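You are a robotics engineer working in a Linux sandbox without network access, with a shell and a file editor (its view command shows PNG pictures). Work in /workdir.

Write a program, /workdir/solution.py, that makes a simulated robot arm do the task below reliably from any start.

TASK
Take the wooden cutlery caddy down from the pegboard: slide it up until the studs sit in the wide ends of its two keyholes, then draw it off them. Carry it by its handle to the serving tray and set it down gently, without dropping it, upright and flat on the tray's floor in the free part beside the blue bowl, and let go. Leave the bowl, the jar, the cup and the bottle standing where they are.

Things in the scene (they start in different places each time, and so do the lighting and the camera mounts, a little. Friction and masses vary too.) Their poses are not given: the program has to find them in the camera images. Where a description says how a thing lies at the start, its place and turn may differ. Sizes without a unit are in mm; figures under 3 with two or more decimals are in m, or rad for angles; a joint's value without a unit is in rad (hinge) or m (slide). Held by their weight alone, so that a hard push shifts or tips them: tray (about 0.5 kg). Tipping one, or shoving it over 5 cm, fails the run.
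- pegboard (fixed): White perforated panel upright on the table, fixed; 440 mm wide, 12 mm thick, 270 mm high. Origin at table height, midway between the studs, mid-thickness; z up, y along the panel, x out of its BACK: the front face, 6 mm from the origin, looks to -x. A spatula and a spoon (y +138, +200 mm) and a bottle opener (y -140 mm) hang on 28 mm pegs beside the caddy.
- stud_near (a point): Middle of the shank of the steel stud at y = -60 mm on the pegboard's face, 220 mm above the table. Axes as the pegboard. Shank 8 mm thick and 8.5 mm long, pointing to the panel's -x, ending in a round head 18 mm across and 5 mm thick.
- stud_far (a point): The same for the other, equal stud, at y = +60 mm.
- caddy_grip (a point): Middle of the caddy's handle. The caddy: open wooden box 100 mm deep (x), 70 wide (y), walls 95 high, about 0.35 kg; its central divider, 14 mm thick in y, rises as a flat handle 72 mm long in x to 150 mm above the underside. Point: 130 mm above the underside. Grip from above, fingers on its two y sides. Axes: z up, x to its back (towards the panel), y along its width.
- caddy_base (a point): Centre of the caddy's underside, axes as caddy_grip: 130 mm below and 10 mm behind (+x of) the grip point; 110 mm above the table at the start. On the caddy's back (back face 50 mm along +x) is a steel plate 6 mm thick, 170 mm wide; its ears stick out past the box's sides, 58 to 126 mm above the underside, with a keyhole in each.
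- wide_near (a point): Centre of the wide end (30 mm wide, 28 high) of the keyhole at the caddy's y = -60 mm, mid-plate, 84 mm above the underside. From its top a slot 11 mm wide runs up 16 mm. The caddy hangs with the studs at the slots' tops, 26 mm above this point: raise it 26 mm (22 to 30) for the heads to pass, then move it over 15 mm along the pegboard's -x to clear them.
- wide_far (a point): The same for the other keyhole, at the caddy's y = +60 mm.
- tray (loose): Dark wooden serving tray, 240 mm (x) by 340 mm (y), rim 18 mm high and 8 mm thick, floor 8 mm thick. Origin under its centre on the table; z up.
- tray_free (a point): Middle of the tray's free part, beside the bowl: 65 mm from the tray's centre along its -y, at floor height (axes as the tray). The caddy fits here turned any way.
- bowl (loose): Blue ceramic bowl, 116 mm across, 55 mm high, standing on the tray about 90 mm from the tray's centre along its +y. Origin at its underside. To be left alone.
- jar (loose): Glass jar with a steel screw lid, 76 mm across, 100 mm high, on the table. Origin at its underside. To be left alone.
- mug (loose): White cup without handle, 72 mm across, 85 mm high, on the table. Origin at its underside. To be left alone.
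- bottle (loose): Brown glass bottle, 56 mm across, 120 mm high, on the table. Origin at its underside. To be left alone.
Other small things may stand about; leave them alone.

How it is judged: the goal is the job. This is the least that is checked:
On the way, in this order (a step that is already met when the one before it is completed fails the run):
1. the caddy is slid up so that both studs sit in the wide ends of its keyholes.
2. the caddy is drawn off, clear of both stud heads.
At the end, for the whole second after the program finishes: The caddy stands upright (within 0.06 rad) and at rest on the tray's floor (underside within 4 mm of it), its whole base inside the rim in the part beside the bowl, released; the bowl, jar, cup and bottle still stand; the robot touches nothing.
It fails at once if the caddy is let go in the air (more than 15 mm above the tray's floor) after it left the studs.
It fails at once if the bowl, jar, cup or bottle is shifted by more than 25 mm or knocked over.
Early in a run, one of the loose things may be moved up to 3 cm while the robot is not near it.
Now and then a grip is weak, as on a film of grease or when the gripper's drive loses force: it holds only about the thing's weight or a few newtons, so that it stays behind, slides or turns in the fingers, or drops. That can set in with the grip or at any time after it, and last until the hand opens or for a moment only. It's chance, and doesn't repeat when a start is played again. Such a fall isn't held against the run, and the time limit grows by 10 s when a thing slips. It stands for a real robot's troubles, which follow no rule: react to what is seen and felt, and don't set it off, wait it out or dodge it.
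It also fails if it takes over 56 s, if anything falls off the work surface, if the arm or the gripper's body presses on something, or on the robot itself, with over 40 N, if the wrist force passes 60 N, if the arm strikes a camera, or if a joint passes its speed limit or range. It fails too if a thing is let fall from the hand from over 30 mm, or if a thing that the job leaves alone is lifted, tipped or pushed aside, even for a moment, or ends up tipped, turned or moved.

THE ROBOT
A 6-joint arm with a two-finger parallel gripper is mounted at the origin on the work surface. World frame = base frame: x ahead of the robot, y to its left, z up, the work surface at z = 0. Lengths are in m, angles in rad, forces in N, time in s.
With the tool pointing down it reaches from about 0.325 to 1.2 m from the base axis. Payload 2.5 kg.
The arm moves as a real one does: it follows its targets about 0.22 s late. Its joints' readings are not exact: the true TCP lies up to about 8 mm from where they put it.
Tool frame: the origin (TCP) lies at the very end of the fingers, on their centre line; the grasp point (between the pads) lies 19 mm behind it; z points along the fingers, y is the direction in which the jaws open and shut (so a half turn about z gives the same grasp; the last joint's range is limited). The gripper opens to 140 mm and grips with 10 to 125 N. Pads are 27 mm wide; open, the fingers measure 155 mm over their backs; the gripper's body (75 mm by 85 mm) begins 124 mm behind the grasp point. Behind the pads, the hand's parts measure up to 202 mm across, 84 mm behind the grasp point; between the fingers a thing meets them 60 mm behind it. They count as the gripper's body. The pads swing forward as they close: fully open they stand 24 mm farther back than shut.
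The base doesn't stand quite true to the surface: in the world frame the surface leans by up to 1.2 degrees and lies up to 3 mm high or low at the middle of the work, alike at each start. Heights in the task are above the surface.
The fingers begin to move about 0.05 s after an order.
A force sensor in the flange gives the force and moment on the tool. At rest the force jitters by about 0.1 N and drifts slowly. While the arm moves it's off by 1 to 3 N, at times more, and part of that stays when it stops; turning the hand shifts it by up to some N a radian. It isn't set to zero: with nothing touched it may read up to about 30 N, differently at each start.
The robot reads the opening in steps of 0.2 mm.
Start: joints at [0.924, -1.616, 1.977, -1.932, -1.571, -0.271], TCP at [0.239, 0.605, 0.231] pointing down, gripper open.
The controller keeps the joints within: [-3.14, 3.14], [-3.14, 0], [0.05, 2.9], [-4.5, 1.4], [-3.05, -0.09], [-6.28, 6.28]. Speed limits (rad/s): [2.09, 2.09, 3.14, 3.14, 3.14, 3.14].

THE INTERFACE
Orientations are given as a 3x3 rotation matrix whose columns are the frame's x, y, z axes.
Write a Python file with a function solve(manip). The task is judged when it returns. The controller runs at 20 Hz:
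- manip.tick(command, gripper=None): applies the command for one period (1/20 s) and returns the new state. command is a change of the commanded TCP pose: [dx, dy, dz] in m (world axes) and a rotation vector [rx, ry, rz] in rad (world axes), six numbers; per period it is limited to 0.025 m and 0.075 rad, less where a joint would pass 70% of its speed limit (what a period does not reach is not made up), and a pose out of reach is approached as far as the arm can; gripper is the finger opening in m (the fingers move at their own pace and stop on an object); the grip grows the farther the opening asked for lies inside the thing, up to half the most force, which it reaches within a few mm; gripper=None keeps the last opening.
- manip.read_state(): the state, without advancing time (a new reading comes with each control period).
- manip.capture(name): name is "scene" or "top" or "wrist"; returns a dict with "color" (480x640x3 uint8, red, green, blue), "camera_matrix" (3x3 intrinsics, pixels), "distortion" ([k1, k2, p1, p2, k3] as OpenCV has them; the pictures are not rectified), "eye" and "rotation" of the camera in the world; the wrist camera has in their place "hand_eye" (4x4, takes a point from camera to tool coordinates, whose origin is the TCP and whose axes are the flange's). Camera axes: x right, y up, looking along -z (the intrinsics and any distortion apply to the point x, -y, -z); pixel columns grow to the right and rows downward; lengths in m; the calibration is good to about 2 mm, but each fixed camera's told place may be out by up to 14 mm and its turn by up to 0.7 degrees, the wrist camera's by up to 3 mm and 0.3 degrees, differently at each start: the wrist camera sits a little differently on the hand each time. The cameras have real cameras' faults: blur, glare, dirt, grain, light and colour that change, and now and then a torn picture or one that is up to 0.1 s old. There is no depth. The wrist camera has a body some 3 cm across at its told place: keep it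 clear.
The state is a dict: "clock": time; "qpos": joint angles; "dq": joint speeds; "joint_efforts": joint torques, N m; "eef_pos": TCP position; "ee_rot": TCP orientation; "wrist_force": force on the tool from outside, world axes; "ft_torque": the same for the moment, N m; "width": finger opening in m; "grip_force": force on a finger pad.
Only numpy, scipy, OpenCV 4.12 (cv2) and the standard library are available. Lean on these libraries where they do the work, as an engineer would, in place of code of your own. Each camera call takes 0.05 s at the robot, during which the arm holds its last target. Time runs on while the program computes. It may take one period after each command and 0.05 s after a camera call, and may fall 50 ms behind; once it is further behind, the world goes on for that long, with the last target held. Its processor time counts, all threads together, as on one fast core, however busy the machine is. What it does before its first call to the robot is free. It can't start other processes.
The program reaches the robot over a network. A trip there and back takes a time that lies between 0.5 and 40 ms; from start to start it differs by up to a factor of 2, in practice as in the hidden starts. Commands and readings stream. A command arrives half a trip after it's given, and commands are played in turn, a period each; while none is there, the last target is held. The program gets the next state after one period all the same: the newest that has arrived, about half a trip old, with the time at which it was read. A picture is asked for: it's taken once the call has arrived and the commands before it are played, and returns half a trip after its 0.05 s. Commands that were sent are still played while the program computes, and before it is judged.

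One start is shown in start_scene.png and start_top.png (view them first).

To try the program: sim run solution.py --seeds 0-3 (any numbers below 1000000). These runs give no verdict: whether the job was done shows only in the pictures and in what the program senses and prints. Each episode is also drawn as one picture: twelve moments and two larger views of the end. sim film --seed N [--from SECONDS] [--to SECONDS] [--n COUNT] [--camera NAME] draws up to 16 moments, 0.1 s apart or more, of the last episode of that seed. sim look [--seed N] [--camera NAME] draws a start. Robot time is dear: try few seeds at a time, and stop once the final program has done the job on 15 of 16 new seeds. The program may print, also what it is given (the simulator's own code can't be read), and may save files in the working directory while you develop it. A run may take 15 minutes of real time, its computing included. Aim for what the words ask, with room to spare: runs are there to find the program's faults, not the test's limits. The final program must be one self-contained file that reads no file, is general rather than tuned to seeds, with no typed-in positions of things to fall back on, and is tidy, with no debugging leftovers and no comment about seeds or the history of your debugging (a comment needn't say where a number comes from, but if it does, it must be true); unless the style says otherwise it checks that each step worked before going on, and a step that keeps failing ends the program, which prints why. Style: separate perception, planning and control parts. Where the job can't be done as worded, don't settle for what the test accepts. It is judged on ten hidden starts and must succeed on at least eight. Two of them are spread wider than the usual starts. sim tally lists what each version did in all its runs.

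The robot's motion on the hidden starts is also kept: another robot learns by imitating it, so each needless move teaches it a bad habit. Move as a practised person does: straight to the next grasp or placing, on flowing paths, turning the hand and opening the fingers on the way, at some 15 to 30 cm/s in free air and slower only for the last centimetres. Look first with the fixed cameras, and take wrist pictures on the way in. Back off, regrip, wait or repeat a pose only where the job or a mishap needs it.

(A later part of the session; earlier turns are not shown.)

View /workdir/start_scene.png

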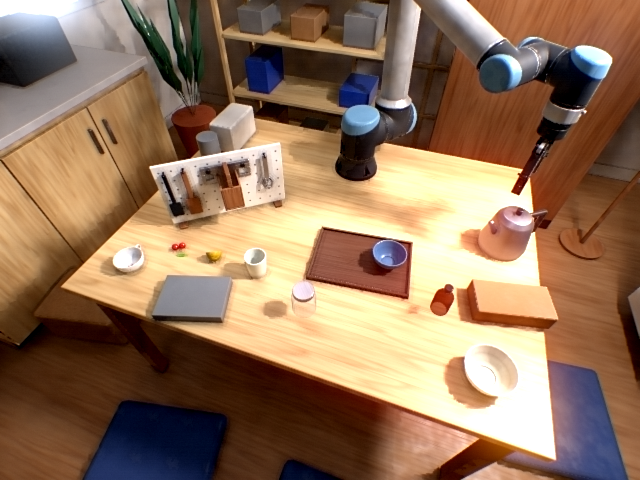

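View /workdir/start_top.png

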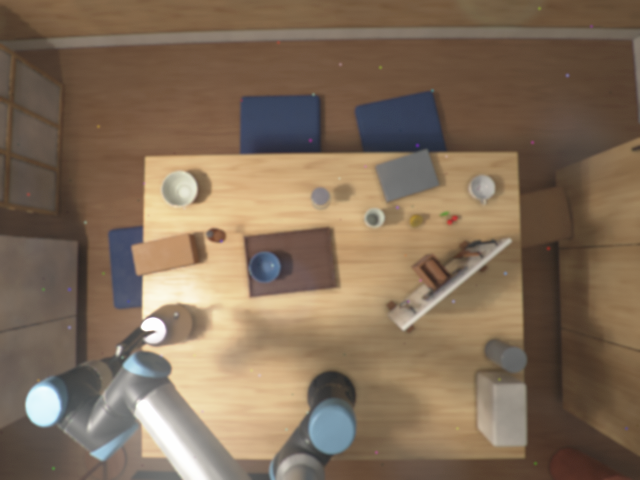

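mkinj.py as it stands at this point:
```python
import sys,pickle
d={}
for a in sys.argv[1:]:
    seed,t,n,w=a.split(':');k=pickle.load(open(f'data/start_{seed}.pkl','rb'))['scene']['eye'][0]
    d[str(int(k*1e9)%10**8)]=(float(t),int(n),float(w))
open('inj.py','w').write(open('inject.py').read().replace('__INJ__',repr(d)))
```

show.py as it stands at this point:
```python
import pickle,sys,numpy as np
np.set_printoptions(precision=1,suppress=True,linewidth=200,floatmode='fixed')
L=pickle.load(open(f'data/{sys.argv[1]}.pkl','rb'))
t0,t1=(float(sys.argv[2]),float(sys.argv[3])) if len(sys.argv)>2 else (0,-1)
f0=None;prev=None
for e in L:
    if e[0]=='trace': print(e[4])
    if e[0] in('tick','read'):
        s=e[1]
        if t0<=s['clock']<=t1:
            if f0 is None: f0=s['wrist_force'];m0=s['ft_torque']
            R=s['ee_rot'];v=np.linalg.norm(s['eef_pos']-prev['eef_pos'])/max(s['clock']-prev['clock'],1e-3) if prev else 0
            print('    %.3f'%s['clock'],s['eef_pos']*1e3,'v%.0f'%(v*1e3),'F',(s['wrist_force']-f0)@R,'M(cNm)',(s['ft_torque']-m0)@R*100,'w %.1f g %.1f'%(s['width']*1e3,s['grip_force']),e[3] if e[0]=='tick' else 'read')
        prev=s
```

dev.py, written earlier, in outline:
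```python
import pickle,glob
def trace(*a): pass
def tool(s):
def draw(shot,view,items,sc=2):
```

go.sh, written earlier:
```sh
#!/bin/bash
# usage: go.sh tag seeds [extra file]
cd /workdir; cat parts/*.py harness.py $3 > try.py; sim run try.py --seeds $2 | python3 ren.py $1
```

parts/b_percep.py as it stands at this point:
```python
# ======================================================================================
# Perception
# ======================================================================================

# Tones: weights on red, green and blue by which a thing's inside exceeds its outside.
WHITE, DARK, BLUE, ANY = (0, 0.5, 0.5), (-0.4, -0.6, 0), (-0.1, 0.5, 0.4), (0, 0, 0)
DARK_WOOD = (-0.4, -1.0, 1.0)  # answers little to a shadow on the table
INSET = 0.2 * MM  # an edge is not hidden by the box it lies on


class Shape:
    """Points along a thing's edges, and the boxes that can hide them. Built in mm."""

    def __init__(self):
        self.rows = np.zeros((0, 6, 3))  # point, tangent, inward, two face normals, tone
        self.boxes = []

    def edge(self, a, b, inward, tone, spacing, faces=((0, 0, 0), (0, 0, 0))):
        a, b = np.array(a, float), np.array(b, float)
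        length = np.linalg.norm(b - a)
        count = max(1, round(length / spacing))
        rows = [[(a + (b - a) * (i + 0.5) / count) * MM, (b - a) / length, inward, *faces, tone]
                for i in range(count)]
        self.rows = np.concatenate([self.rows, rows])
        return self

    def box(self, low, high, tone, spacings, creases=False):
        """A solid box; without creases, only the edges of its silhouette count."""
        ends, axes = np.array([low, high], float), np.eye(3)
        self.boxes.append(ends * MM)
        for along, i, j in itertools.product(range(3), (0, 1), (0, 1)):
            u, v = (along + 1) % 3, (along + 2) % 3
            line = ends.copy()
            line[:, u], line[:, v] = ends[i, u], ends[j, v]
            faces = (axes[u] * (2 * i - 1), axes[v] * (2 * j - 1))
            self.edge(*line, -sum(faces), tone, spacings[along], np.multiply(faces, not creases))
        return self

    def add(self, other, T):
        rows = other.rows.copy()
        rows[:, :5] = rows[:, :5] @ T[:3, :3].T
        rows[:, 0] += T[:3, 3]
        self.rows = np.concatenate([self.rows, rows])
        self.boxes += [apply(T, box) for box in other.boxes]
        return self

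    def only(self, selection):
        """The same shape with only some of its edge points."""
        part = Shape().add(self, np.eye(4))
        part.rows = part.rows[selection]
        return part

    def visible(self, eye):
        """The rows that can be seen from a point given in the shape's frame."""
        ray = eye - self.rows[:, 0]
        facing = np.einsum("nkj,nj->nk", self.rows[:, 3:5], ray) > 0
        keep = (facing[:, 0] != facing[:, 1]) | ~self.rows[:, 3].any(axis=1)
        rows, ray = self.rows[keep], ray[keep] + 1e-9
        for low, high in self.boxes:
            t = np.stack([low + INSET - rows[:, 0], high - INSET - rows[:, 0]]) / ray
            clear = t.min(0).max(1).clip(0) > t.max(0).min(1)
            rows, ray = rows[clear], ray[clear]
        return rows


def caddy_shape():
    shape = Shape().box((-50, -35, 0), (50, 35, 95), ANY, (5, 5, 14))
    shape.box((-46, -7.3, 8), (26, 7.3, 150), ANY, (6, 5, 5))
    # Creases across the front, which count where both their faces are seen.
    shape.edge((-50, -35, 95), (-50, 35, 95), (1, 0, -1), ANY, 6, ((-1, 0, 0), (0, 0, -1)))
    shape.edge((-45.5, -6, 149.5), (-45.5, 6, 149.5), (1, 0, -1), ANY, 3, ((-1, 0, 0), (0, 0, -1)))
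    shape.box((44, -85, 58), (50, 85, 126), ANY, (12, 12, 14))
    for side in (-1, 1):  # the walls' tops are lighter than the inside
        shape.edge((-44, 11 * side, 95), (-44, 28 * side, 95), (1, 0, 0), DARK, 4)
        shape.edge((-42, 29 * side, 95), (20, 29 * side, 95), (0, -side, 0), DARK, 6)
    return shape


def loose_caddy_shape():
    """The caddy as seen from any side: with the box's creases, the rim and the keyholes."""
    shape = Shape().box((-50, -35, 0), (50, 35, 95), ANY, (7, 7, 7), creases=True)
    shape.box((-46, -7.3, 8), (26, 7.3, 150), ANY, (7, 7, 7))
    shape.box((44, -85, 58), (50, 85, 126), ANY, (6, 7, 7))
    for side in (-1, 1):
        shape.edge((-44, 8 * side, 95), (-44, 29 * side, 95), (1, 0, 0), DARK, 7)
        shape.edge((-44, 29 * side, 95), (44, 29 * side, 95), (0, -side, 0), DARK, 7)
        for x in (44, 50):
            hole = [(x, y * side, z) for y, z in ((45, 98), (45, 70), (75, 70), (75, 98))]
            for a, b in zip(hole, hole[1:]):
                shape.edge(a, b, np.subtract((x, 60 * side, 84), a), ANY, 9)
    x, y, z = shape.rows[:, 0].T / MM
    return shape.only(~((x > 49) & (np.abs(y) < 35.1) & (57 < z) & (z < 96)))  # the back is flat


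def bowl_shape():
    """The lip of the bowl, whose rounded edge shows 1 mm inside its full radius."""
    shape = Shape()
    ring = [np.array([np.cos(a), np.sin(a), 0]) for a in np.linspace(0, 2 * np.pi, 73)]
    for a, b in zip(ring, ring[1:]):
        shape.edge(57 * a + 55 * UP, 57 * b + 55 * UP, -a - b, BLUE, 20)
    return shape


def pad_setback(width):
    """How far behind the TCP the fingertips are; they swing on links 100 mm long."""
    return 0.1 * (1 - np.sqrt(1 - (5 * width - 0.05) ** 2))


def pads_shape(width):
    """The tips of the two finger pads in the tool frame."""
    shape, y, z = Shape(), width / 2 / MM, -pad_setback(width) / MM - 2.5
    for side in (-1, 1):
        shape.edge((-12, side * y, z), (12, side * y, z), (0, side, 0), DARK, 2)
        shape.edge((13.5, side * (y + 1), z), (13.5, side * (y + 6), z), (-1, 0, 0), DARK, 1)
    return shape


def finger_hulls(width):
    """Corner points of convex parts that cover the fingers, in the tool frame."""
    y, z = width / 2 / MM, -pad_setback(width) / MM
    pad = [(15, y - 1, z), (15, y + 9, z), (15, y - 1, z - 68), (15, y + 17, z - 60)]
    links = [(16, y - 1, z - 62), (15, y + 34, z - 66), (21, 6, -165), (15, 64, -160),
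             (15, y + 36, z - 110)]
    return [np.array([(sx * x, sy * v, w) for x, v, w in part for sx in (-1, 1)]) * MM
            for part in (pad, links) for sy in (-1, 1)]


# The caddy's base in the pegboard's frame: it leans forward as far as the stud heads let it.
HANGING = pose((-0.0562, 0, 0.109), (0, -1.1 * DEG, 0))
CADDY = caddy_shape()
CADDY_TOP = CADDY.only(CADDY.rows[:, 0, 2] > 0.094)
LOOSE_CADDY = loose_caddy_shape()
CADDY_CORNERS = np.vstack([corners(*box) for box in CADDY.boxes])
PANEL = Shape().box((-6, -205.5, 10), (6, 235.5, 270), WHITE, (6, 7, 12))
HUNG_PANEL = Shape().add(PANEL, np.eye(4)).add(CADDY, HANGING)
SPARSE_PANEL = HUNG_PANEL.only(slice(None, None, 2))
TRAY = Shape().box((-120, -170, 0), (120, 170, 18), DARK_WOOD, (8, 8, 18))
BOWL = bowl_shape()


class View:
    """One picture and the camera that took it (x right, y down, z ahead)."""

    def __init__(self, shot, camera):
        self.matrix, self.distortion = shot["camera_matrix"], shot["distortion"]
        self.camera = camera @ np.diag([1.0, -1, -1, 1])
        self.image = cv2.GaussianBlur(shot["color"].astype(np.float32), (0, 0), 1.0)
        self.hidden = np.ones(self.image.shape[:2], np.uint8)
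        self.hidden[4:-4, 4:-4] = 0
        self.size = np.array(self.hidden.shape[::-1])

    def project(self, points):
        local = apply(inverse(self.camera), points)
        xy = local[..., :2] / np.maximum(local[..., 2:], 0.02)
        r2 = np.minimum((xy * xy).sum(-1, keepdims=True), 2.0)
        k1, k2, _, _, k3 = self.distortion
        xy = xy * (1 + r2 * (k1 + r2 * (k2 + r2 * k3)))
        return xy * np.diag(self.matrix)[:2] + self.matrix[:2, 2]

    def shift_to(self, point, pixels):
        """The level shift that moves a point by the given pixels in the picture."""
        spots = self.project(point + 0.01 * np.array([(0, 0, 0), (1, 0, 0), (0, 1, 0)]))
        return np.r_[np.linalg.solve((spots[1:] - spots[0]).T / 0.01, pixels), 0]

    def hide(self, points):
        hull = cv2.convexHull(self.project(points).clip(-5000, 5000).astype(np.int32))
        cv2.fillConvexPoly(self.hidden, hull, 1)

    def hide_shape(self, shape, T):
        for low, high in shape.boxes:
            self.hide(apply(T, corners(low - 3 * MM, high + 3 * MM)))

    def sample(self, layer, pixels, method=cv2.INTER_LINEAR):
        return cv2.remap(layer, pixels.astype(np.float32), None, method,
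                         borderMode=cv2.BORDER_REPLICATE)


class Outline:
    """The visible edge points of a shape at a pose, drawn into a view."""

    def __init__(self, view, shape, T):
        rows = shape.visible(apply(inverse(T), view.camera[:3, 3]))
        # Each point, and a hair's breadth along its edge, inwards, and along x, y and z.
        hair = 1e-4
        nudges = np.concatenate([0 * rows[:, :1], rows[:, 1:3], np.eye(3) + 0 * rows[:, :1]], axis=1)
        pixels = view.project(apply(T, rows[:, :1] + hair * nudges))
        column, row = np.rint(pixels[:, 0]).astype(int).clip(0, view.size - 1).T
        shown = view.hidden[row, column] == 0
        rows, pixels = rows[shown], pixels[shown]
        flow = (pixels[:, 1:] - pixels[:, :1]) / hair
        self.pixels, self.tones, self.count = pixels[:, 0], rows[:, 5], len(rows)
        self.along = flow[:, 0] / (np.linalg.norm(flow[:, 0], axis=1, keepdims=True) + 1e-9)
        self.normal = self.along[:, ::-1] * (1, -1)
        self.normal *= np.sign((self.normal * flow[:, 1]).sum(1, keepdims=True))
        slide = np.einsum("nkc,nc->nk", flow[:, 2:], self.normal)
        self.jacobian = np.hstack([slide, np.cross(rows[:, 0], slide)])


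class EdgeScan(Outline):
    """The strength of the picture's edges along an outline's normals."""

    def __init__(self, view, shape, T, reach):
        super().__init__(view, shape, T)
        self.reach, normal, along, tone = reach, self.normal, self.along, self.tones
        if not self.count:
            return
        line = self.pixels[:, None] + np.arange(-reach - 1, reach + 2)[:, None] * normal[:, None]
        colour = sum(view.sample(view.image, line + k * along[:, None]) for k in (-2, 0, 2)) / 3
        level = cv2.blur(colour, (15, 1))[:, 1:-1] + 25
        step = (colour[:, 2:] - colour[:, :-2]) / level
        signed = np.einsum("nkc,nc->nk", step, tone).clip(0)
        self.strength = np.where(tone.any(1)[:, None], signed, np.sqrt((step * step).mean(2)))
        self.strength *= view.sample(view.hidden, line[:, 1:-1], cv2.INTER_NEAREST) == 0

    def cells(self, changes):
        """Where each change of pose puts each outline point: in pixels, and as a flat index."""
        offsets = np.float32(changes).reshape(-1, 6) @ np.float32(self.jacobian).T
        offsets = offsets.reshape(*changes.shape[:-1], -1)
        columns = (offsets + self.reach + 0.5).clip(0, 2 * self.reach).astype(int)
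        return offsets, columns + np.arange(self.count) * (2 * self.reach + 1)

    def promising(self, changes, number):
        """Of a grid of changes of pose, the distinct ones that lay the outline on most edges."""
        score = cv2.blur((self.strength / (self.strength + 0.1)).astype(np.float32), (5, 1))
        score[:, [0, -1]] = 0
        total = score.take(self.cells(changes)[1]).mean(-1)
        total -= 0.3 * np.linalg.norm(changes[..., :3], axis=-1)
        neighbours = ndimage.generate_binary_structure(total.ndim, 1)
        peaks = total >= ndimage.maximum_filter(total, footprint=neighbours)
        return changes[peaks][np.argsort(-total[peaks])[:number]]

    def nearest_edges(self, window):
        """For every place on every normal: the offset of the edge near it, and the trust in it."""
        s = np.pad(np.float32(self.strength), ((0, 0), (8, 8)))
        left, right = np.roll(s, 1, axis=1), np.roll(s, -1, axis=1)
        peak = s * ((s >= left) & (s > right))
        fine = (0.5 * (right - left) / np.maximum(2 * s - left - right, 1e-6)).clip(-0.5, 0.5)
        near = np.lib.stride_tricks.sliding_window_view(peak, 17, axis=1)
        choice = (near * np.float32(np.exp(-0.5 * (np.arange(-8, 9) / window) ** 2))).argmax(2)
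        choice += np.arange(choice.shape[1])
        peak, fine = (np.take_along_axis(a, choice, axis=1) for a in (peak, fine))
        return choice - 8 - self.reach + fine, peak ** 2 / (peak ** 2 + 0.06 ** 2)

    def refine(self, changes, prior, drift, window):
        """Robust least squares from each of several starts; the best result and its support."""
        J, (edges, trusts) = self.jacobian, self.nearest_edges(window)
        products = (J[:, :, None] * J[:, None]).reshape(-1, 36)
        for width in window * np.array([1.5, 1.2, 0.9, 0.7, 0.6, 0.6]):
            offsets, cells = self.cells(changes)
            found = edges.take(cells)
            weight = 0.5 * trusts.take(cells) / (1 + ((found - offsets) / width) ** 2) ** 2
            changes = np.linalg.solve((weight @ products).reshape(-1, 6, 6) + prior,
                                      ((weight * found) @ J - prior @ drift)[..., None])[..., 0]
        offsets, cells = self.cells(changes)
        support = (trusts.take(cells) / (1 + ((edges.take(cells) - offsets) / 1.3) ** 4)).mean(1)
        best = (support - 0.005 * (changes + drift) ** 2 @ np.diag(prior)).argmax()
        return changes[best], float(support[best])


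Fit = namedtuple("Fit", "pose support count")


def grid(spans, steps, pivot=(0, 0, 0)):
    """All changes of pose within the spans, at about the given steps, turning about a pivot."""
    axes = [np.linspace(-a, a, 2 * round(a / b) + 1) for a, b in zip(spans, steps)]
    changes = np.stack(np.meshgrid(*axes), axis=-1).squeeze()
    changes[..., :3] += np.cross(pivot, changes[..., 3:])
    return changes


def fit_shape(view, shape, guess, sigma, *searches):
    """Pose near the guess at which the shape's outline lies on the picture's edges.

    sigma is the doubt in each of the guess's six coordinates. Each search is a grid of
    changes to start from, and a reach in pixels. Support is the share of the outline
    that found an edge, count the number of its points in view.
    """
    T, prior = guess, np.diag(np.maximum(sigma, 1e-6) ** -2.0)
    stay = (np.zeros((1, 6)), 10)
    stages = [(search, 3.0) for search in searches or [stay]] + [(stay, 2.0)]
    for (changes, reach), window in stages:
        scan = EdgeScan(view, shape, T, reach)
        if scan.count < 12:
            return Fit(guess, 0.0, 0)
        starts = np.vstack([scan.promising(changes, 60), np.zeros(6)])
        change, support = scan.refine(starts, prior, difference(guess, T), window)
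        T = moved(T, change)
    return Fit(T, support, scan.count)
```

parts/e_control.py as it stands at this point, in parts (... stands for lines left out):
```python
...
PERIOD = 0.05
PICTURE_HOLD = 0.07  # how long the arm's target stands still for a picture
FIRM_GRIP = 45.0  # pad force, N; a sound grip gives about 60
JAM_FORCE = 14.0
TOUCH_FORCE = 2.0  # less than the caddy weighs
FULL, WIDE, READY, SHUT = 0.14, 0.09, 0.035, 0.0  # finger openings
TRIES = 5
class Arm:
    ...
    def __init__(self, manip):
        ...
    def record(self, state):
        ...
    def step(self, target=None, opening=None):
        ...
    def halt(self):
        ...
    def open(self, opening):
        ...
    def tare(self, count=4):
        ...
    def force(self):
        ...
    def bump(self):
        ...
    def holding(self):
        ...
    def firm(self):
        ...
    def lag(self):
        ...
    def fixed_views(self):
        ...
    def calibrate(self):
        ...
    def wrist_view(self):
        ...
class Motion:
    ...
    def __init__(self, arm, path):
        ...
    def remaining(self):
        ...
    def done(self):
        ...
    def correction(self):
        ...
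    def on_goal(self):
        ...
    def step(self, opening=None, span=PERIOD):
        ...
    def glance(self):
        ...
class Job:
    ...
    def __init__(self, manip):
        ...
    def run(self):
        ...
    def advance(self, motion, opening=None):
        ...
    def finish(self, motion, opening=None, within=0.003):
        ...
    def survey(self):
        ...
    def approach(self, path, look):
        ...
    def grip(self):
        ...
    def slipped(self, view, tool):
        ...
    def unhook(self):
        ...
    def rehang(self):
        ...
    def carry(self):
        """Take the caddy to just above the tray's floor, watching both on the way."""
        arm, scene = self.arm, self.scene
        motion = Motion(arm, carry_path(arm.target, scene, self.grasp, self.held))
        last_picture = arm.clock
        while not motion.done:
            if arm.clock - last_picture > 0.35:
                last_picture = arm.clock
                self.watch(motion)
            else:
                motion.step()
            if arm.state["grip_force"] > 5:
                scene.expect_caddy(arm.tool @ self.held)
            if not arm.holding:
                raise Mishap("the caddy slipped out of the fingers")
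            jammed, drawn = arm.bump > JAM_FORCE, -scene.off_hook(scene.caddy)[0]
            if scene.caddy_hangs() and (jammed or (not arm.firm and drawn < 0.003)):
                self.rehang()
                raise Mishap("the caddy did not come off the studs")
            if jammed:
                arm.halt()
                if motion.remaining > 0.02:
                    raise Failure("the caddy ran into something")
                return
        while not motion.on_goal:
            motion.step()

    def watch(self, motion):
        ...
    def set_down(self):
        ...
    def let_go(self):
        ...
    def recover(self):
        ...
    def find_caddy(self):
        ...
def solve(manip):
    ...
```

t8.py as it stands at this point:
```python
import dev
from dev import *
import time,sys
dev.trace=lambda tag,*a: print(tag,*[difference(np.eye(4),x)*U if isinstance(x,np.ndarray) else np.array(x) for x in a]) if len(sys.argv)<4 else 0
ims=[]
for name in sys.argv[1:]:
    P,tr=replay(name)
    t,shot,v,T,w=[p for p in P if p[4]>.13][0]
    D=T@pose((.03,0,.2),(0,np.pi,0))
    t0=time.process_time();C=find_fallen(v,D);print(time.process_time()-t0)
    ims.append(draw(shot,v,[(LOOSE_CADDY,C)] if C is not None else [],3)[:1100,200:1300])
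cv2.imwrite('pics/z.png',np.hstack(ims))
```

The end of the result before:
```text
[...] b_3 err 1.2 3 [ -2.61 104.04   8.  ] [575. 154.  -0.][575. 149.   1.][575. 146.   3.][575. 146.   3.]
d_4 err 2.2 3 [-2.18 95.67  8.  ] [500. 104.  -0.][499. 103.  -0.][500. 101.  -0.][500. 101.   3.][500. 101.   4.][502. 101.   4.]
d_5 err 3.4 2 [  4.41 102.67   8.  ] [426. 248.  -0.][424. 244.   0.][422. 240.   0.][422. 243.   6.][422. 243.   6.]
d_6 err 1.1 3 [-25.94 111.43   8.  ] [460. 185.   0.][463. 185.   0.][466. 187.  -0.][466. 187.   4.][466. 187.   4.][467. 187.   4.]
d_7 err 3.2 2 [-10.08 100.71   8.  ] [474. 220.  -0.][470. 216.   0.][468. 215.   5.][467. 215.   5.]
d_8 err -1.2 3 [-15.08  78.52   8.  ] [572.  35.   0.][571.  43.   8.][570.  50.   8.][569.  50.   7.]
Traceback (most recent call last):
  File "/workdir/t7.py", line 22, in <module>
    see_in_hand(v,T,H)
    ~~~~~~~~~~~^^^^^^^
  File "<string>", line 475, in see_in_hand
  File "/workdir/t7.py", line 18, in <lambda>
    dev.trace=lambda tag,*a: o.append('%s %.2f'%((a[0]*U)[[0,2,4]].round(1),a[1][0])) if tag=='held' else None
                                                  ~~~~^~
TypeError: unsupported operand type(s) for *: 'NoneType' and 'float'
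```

```bash
cd /workdir; sed -i 's/57 \* a + 55 \* UP, 57 \* b/57.4 * a + 55 * UP, 57.4 * b/; s/whose rounded edge shows 1 mm inside its full radius/whose rounded edge shows a little inside its full radius/' parts/b_percep.py
sed -i 's/if arm.clock - last_picture > 0.35:/if arm.clock - last_picture > (0.35 if arm.firm else 0.15):/' parts/e_control.py
python3 mkinj.py 9:1.75:6:0.014 10:0.55:8:0.014 11:3.0:6:0.014 12:1.3:6:0.014; ./go.sh e 9-12 inj.py; for s in 9 10 11 12; do echo == $s; python3 show.py e_$s | grep -v 'held (-\?0\.. -\?0\.. -\?[01]\..\|cand\|0.000 0\|board\| tray \['; done
```

```text
seed 9: ran (13.01 s, 2.08 s of it while the program computed)
  peaks (forces smoothed over 0.04 s; joint_speed as a share of its limit): {'wrist_N': 8.05, 'joint_speed': 0.31}
  printed:
    At 8.4 s the caddy slipped out of the fingers.
    Stopped: the caddy lies where the hand cannot get hold of it.
    /workdir/data/s_69817496.pkl
seed 10: ran (16.95 s, 0.41 s of it while the program computed)
  peaks (forces smoothed over 0.04 s; joint_speed as a share of its limit): {'wrist_N': 11.29, 'joint_speed': 0.31}
  printed:
    At 7.1 s the caddy did not come up with the hand.
    /workdir/data/s_70366656.pkl
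seed 11: ran (19.82 s, 0.43 s of it while the program computed)
  peaks (forces smoothed over 0.04 s; joint_speed as a share of its limit): {'wrist_N': 17.2, 'joint_speed': 0.32}
  printed:
    At 9.5 s the caddy slipped out of the fingers.
    /workdir/data/s_60560041.pkl
seed 12: ran (29.56 s, 2.36 s of it while the program computed)
  peaks (forces smoothed over 0.04 s; joint_speed as a share of its limit): {'wrist_N': 14.92, 'joint_speed': 0.3}
  printed:
    At 8.2 s the caddy slipped out of the fingers.
    /workdir/data/s_72428771.pkl
seed 9 drawn, picture: /workdir/pics/film_37_9.png
seed 10 drawn, picture: /workdir/pics/film_37_10.png
seed 11 drawn, picture: /workdir/pics/film_37_11.png
seed 12 drawn, picture: /workdir/pics/film_37_12.png
4 run
== 9
0.00 pads [-0.2 1.4 -0.3 | 0.00 -0.00 -0.00] 0.959 34
0.00 survey 0.926 1.000 [425.0 -325.0 0.0 | 0.00 0.00 -125.00] [512.5 50.0 0.0 | 0.00 0.00 -15.00]
6.20 closed 0.012 61.579 [-0.75609366  2.74978253  7.15823641]
6.83 lifted [ 0.17776734  0.06374392 -2.09675082]
7.73 inject 
7.78 inject 
7.83 inject 
7.96 inject 
8.01 held (0.3 0.0 -9.3 | -0.01 0.32 0.04) 0.729 80
8.01 inject 
8.13 inject 
8.18 held None 0.197 74
8.36 MISHAP the caddy slipped out of the fingers
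10.04 caddy [456.4 -293.4 114.6 | 0.12 -4.92 -124.59] 0.096 214
10.04 fallen [453.8 -198.9 54.1 | 68.20 89.09 -97.51] 0.499 174
== 10
0.00 pads [-2.1 -1.9 1.8 | 0.00 0.00 -0.04] 0.941 34
0.00 survey 0.858 0.999 [450.0 -475.0 0.0 | 0.00 0.00 -145.00] [562.5 250.0 0.0 | 0.00 0.00 -5.00]
6.70 closed 0.012 61.773 [-0.78390071  2.13322419  7.41263593]
7.02 inject 
7.07 MISHAP the caddy did not come up with the hand
7.07 inject 
7.12 inject 
7.17 inject 
7.22 inject 
7.33 caddy [504.3 -446.9 117.6 | 0.63 -1.96 -144.99] 0.529 109
7.33 inject 
7.38 inject 
7.43 inject 
7.90 closed 0.012 61.593 [-0.25776659  1.24942666  4.42183912]
8.53 lifted [-0.03725797 -0.4593014  -4.0013014 ]
11.66 held (-0.0 0.3 2.0 | -0.15 0.36 -0.07) 0.814 77
11.66 bowl [575.3 332.6 7.4 | -0.67 0.17 -4.66] 0.957 23
12.03 held (-0.1 0.3 2.0 | -0.17 0.31 -0.09) 0.808 77
12.03 bowl [575.0 333.0 8.3 | -0.67 0.17 -4.80] 0.940 40
12.39 held (-0.1 0.3 2.2 | -0.17 0.26 -0.08) 0.819 77
12.76 held (-0.1 0.3 2.2 | -0.16 0.26 -0.08) 0.818 77
12.76 touch [558.5 168.7 121.8 | 179.99 0.94 85.23]
14.46 contact [558.4 168.6 120.4 | -179.99 0.94 85.23] 7.680
14.57 held (-0.1 0.3 2.1 | -0.20 0.41 -0.03) 0.818 77
15.59 caddy [558.4 167.9 8.5 | -0.18 -0.24 -95.16] 0.810 157
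15.59 final (-0.6 0.4 -1.8 | -0.02 0.44 -0.33)
== 11
0.00 pads [-2.9 1.4 1.6 | -0.00 0.00 0.01] 0.971 34
0.00 survey 0.836 0.936 [362.5 -337.5 0.0 | 0.00 0.00 -150.00] [412.5 75.0 0.0 | 0.00 0.00 0.00]
6.12 closed 0.012 61.640 [-0.91496975  1.6599367   6.88437768]
6.75 lifted [-0.24868892  0.69558955 -2.1576875 ]
8.85 bowl [431.8 163.5 4.3 | -0.80 0.13 -0.18] 0.828 20
8.85 inject 
8.90 inject 
8.95 inject 
9.08 inject 
9.13 held (0.1 0.2 -3.9 | -0.01 0.50 -0.03) 0.838 80
9.13 bowl [436.0 159.2 15.7 | -0.80 0.13 -0.17] 0.938 26
9.13 inject 
9.26 inject 
9.31 held None 0.282 98
9.31 bowl [435.7 160.9 9.1 | -0.80 0.14 -0.05] 0.938 29
9.48 MISHAP the caddy slipped out of the fingers
11.12 caddy [419.6 -313.4 121.3 | 1.48 -0.39 -147.09] 0.136 138
11.12 fallen [500.7 -39.7 -12.3 | 1.36 -0.51 -67.18] 0.752 182
11.12 grasp [0.0 0.0 111.0 | 180.00 0.00 180.00] 0 [497.9 -39.8 98.6 | 178.64 0.51 112.82]
12.18 caddy [510.6 -54.4 -11.9 | 3.41 -7.04 -66.68] 0.693 178
12.51 caddy [513.5 -67.9 -10.5 | 2.99 -14.16 -67.02] 0.576 196
12.83 caddy [511.4 -64.2 3.4 | 2.90 -12.99 -67.99] 0.534 193
13.21 caddy [503.2 -58.2 13.1 | -0.10 -10.37 -67.30] 0.591 170
13.59 caddy [501.5 -56.5 20.8 | -0.44 -8.87 -67.48] 0.762 162
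14.43 closed 0.012 61.724 [-2.21971954  0.81319526  6.62059417]
14.43 held (1.6 0.1 3.9 | -0.24 0.85 -0.18) 0.746 76
15.76 bowl [435.7 162.7 6.4 | -0.80 0.14 -0.05] 0.948 28
16.13 bowl [435.5 162.3 11.7 | -0.80 0.14 -0.05] 0.945 46
16.90 touch [428.9 10.1 118.7 | 179.86 1.74 90.41]
17.35 contact [428.9 10.1 120.9 | 179.87 1.75 90.41] 9.088
18.51 caddy [429.9 7.7 12.0 | -0.18 -0.55 -89.58] 0.819 156
18.51 final (-0.0 1.4 0.8 | -0.04 0.25 0.20)
== 12
0.00 pads [0.6 -0.4 -2.1 | 0.00 -0.00 -0.01] 0.953 34
0.00 survey 0.947 0.997 [487.5 -425.0 0.0 | 0.00 0.00 -145.00] [450.0 237.5 0.0 | 0.00 0.00 5.00]
6.43 closed 0.012 61.701 [-1.13832894  1.60820479  5.92529652]
7.06 lifted [ 0.30319574  0.29060766 -3.88856256]
7.46 inject 
7.58 inject 
7.63 inject 
7.76 inject 
7.81 held None 0.414 85
7.81 inject 
7.94 inject 
7.99 held None 0.261 77
8.18 MISHAP the caddy slipped out of the fingers
8.56 caddy [521.9 -397.5 121.8 | 0.86 0.33 -143.79] 0.121 70
9.84 caddy [529.7 -408.9 124.7 | 0.13 -0.06 -144.16] 0.203 202
9.84 fallen [532.6 -379.9 63.4 | 86.43 -11.91 -144.53] 0.378 189
11.79 caddy [535.0 -397.9 121.8 | 1.29 -0.45 -143.36] 0.056 195
11.79 fallen [619.9 -337.9 61.1 | 151.25 -86.63 66.75] 0.792 141
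11.79 grasp [-23.4 0.0 118.6 | 180.00 -45.00 180.00] 0 [712.7 -266.4 31.6 | 177.58 47.93 36.25]
14.57 caddy [619.1 -335.0 53.7 | 57.68 -89.66 159.99] 0.613 165
14.96 caddy [618.6 -334.0 53.8 | 8.82 -88.80 -151.55] 0.612 157
15.39 caddy [618.7 -333.5 55.1 | 151.02 -89.20 66.43] 0.708 134
15.78 caddy [619.0 -333.3 55.3 | 157.19 -89.19 60.29] 0.727 133
16.16 caddy [619.0 -333.3 55.4 | 162.70 -89.31 54.70] 0.700 123
17.04 closed 0.013 60.985 [0.00713318 1.79735271 4.77037767]
21.34 bowl [442.3 314.7 13.3 | -0.57 0.20 0.64] 0.873 53
21.72 bowl [441.0 313.8 12.4 | -0.57 0.20 0.64] 0.738 72
22.09 bowl [439.8 314.4 11.4 | -0.57 0.20 0.64] 0.705 61
22.47 bowl [439.0 316.1 10.2 | -0.57 0.20 0.64] 0.654 48
22.84 bowl [438.7 318.6 8.6 | -0.57 0.20 0.64] 0.763 25
23.23 bowl [438.5 317.9 9.8 | -0.57 0.20 0.64] 0.724 24
23.61 bowl [438.3 318.6 8.8 | -0.57 0.20 0.64] 0.613 40
24.86 touch [453.0 183.2 133.5 | -179.72 -44.43 90.48]
27.01 contact [452.9 183.2 128.1 | -179.70 -44.43 90.47] 3.938
28.18 caddy [451.2 159.5 7.2 | -1.00 -0.67 -89.03] 0.743 103
28.18 final (-0.6 -1.5 -7.6 | -0.79 -0.10 0.27)
```

View /workdir/pics/film_37_12.png

```bash
cd /workdir; cat > t8.py <<'E'
from dev import *
import sys
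ims=[]
for name in sys.argv[1:]:
    P,tr=replay(name)
    F=[e for e in tr if e[2]=='fallen'];Q=[p for p in P if p[4]>.13]
    for f,(t,shot,v,T,w) in zip(F,Q):
        ims.append(draw(shot,v,[(LOOSE_CADDY,f[3][0])] if f[3][0] is not None else [],2)[:760,140:1140])
while len(ims)%2: ims.append(ims[0]*0)
cv2.imwrite('pics/z.png',np.vstack([np.hstack(ims[i:i+2]) for i in range(0,len(ims),2)]))
E
python3 t8.py e_9 e_11 e_12;  python3 show.py e_11 10.5 14.6 | grep '^ ' | cut -c1-80 | awk 'NR%3==0'; python3 show.py e_10 12.2 14.6 | grep '^ ' | cut -c1-80| awk 'NR%2==0'
```

View /workdir/pics/z.png

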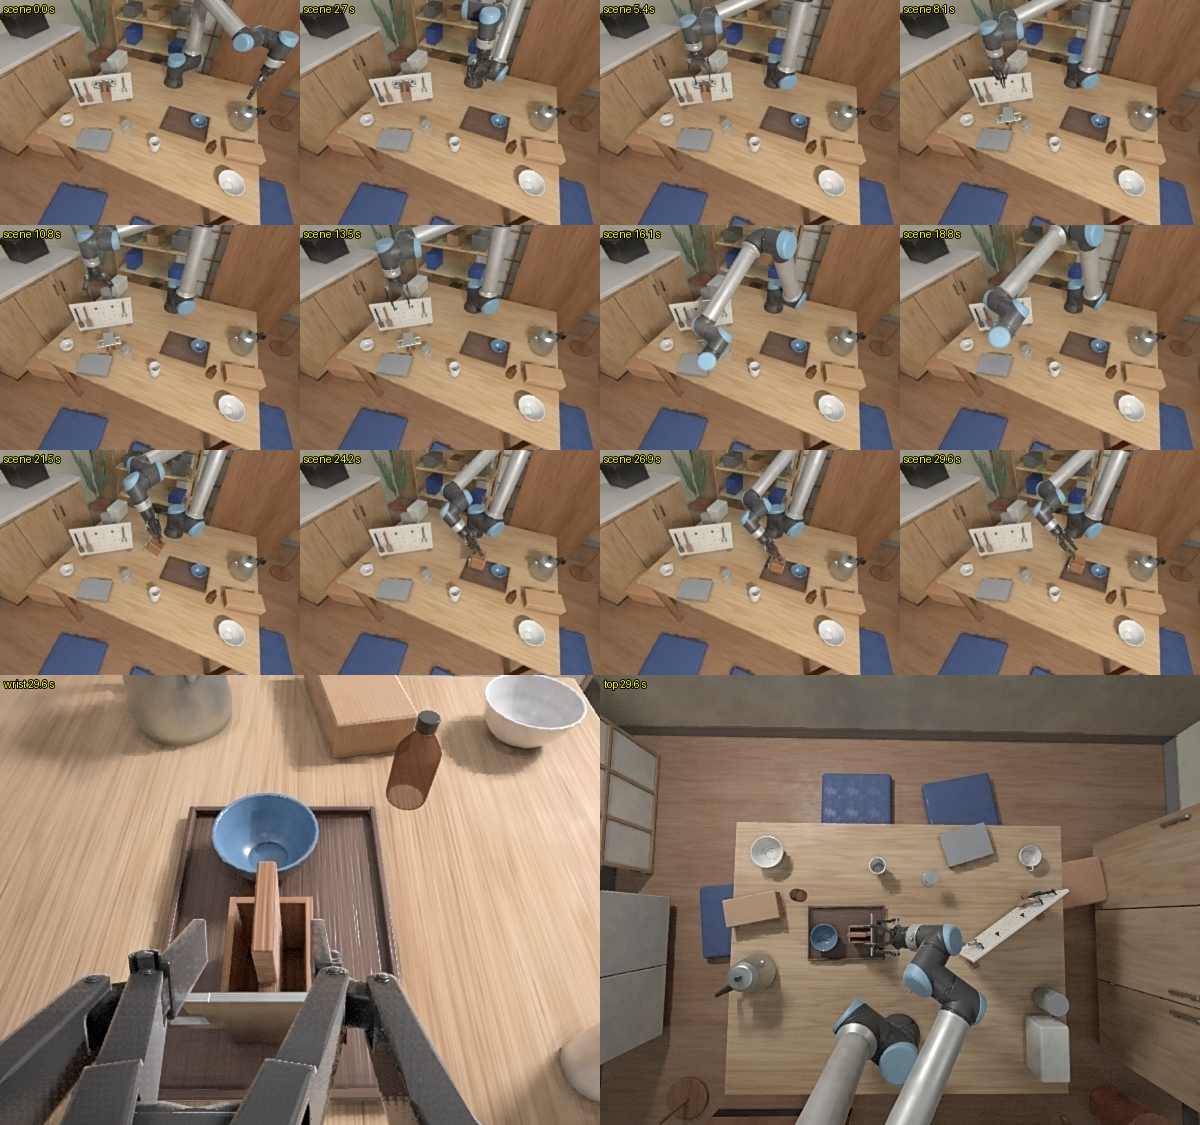

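```text
    10.633 [ 462.7 -121.1  307.9] v186 F [-1.2 -0.6 -0.5] M(cNm) [-2.0 -6.7 -0.5
    10.783 [ 466.0 -140.5  309.4] v103 F [-2.0 -1.1  0.5] M(cNm) [ -2.7 -10.4  -
    10.933 [ 467.3 -148.6  309.8] v36 F [-1.1 -0.4 -0.0] M(cNm) [ 0.5 -3.4 -1.0]
    11.117 [ 467.7 -151.3  309.9] v9 F [-0.9 -0.7  0.2] M(cNm) [1.9 1.1 0.9] w 1
    11.542 [ 467.9 -151.8  309.8] v5 F [-1.0 -0.7  0.4] M(cNm) [ 1.7 -2.2  0.4] 
    11.692 [ 468.9 -148.3  306.9] v50 F [-1.6 -0.2 -0.5] M(cNm) [ 3.4 -7.5  0.2]
    11.842 [ 471.8 -136.8  297.1] v129 F [-2.2 -0.5 -0.9] M(cNm) [ 3.0 -3.8  0.7
    11.992 [ 476.2 -119.5  281.9] v165 F [ 0.5 -0.7 -0.5] M(cNm) [2.1 1.8 1.5] w
    12.175 [481.8 -96.7 260.4] v174 F [ 0.8 -0.7  0.7] M(cNm) [-0.5 16.6  2.3] w
    12.325 [485.6 -81.7 245.1] v148 F [-1.5  0.5 -0.1] M(cNm) [-2.5  0.6  3.3] w
    12.508 [490.5 -65.4 223.4] v149 F [-0.4 -0.8  0.5] M(cNm) [ 6.9 26.5  3.8] w
    12.658 [493.5 -56.0 208.1] v123 F [-0.2 -0.5 -0.1] M(cNm) [ 8.2 16.3  5.6] w
    12.833 [495.7 -48.6 187.1] v129 F [ 1.3  0.3 -0.2] M(cNm) [11.9 51.2  7.9] w
    12.983 [496.2 -46.0 172.0] v98 F [ 0.5  0.2 -0.9] M(cNm) [13.5 54.9  9.8] w 
    13.158 [496.2 -44.6 159.1] v65 F [ 0.8 -0.0 -1.4] M(cNm) [ 9.8 59.1 10.1] w 
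    13.308 [496.1 -43.9 150.3] v55 F [ 0.8  0.8 -1.1] M(cNm) [13.6 61.2 11.3] w 
    13.458 [495.8 -42.8 143.4] v38 F [ 1.2  0.5 -0.8] M(cNm) [11.1 59.3 10.3] w 
    13.642 [495.8 -41.4 137.7] v29 F [ 0.5  0.5 -0.8] M(cNm) [ 3.0 52.7 10.0] w 
    13.792 [495.6 -40.6 133.5] v26 F [ 1.2  0.5 -1.1] M(cNm) [ 0.5 51.8 10.3] w 
    13.942 [495.6 -40.2 130.6] v17 F [ 0.5  1.1 -0.9] M(cNm) [-1.4 47.9 10.3] w 
    14.092 [495.6 -40.1 128.5] v14 F [ 0.6  0.9 -1.3] M(cNm) [-1.7 46.9 10.3] w 
    14.242 [495.7 -40.1 127.1] v7 F [ 0.7  1.0 -1.2] M(cNm) [-3.0 46.8 10.9] w 3
    14.425 [496.0 -40.2 126.8] v1 F [ 1.0 -0.9 -7.9] M(cNm) [66.3 68.4  7.9] w 1
    14.575 [495.9 -40.1 126.9] v3 F [ 0.6 -0.3 -3.8] M(cNm) [34.9 64.4  8.3] w 1
    12.275 [558.4 162.4 199.6] v168 F [ 0.2 -0.4  0.8] M(cNm) [0.8 2.3 0.3] w 12
    12.392 [558.4 164.6 180.8] v159 F [ 1.7 -1.0  1.6] M(cNm) [-2.6  5.0  0.2] w
    12.492 [558.4 166.0 167.9] v124 F [ 0.8 -1.0  0.5] M(cNm) [-1.7  4.0 -0.5] w
    12.592 [558.4 167.0 156.7] v107 F [ 1.2 -0.6  0.7] M(cNm) [-2.0  3.3 -0.8] w
    12.708 [558.2 167.8 146.3] v84 F [ 1.2 -0.4  0.5] M(cNm) [-1.8  2.9 -0.5] w 
    12.808 [558.2 168.2 140.3] v53 F [ 1.3 -0.2  0.7] M(cNm) [ 0.5  3.3 -1.1] w 
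    12.908 [558.2 168.4 136.6] v33 F [1.2 0.0 0.2] M(cNm) [-0.8  3.5 -0.6] w 12.
    13.008 [558.2 168.5 134.4] v19 F [ 1.4 -0.6  0.6] M(cNm) [-1.4  3.6  1.2] w 
    13.108 [558.2 168.6 132.8] v13 F [ 1.4 -0.8  0.4] M(cNm) [-1.6  0.8 -0.5] w 
    13.208 [558.2 168.6 131.7] v11 F [ 1.3 -1.0  0.0] M(cNm) [-2.0  1.4  0.3] w 
    13.308 [558.2 168.6 130.7] v10 F [ 1.3 -0.6  0.3] M(cNm) [-0.1  2.4  0.0] w 
    13.408 [558.2 168.6 129.7] v10 F [ 1.3 -0.6  0.4] M(cNm) [ 1.6  2.5 -0.9] w 
    13.508 [558.2 168.6 128.8] v9 F [ 1.4 -0.7  0.2] M(cNm) [-0.4  1.6 -1.3] w 1
    13.608 [558.2 168.6 127.9] v9 F [ 1.3 -0.7  0.2] M(cNm) [-0.9  1.9  0.1] w 1
    13.708 [558.2 168.6 127.0] v9 F [ 1.3 -0.7  0.2] M(cNm) [-0.7  2.0 -0.4] w 1
    13.808 [558.2 168.6 126.1] v9 F [ 1.0 -0.8  0.4] M(cNm) [-1.5  1.7 -0.1] w 1
    13.908 [558.2 168.6 125.2] v8 F [ 1.4 -0.2 -0.2] M(cNm) [-0.7  2.7 -1.0] w 1
    14.008 [558.2 168.6 124.3] v9 F [ 1.2 -0.8  0.2] M(cNm) [-0.6  2.0 -1.4] w 1
    14.108 [558.2 168.6 123.4] v9 F [ 1.4 -0.6  0.2] M(cNm) [ 0.5  2.2 -1.7] w 1
    14.208 [558.2 168.6 122.5] v8 F [ 1.3 -0.5  0.5] M(cNm) [-0.1  2.1 -1.5] w 1
    14.308 [558.2 168.6 121.6] v9 F [ 1.9 -1.1  0.1] M(cNm) [-0.7  1.9 -0.8] w 1
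    14.408 [558.2 168.6 120.7] v9 F [ 1.6 -1.5  0.5] M(cNm) [-1.3  2.1 -0.6] w 1
    14.508 [558.7 168.6 120.3] v7 F [  0.7  -4.2 -14.3] M(cNm) [116.7  -5.3  -2.
```

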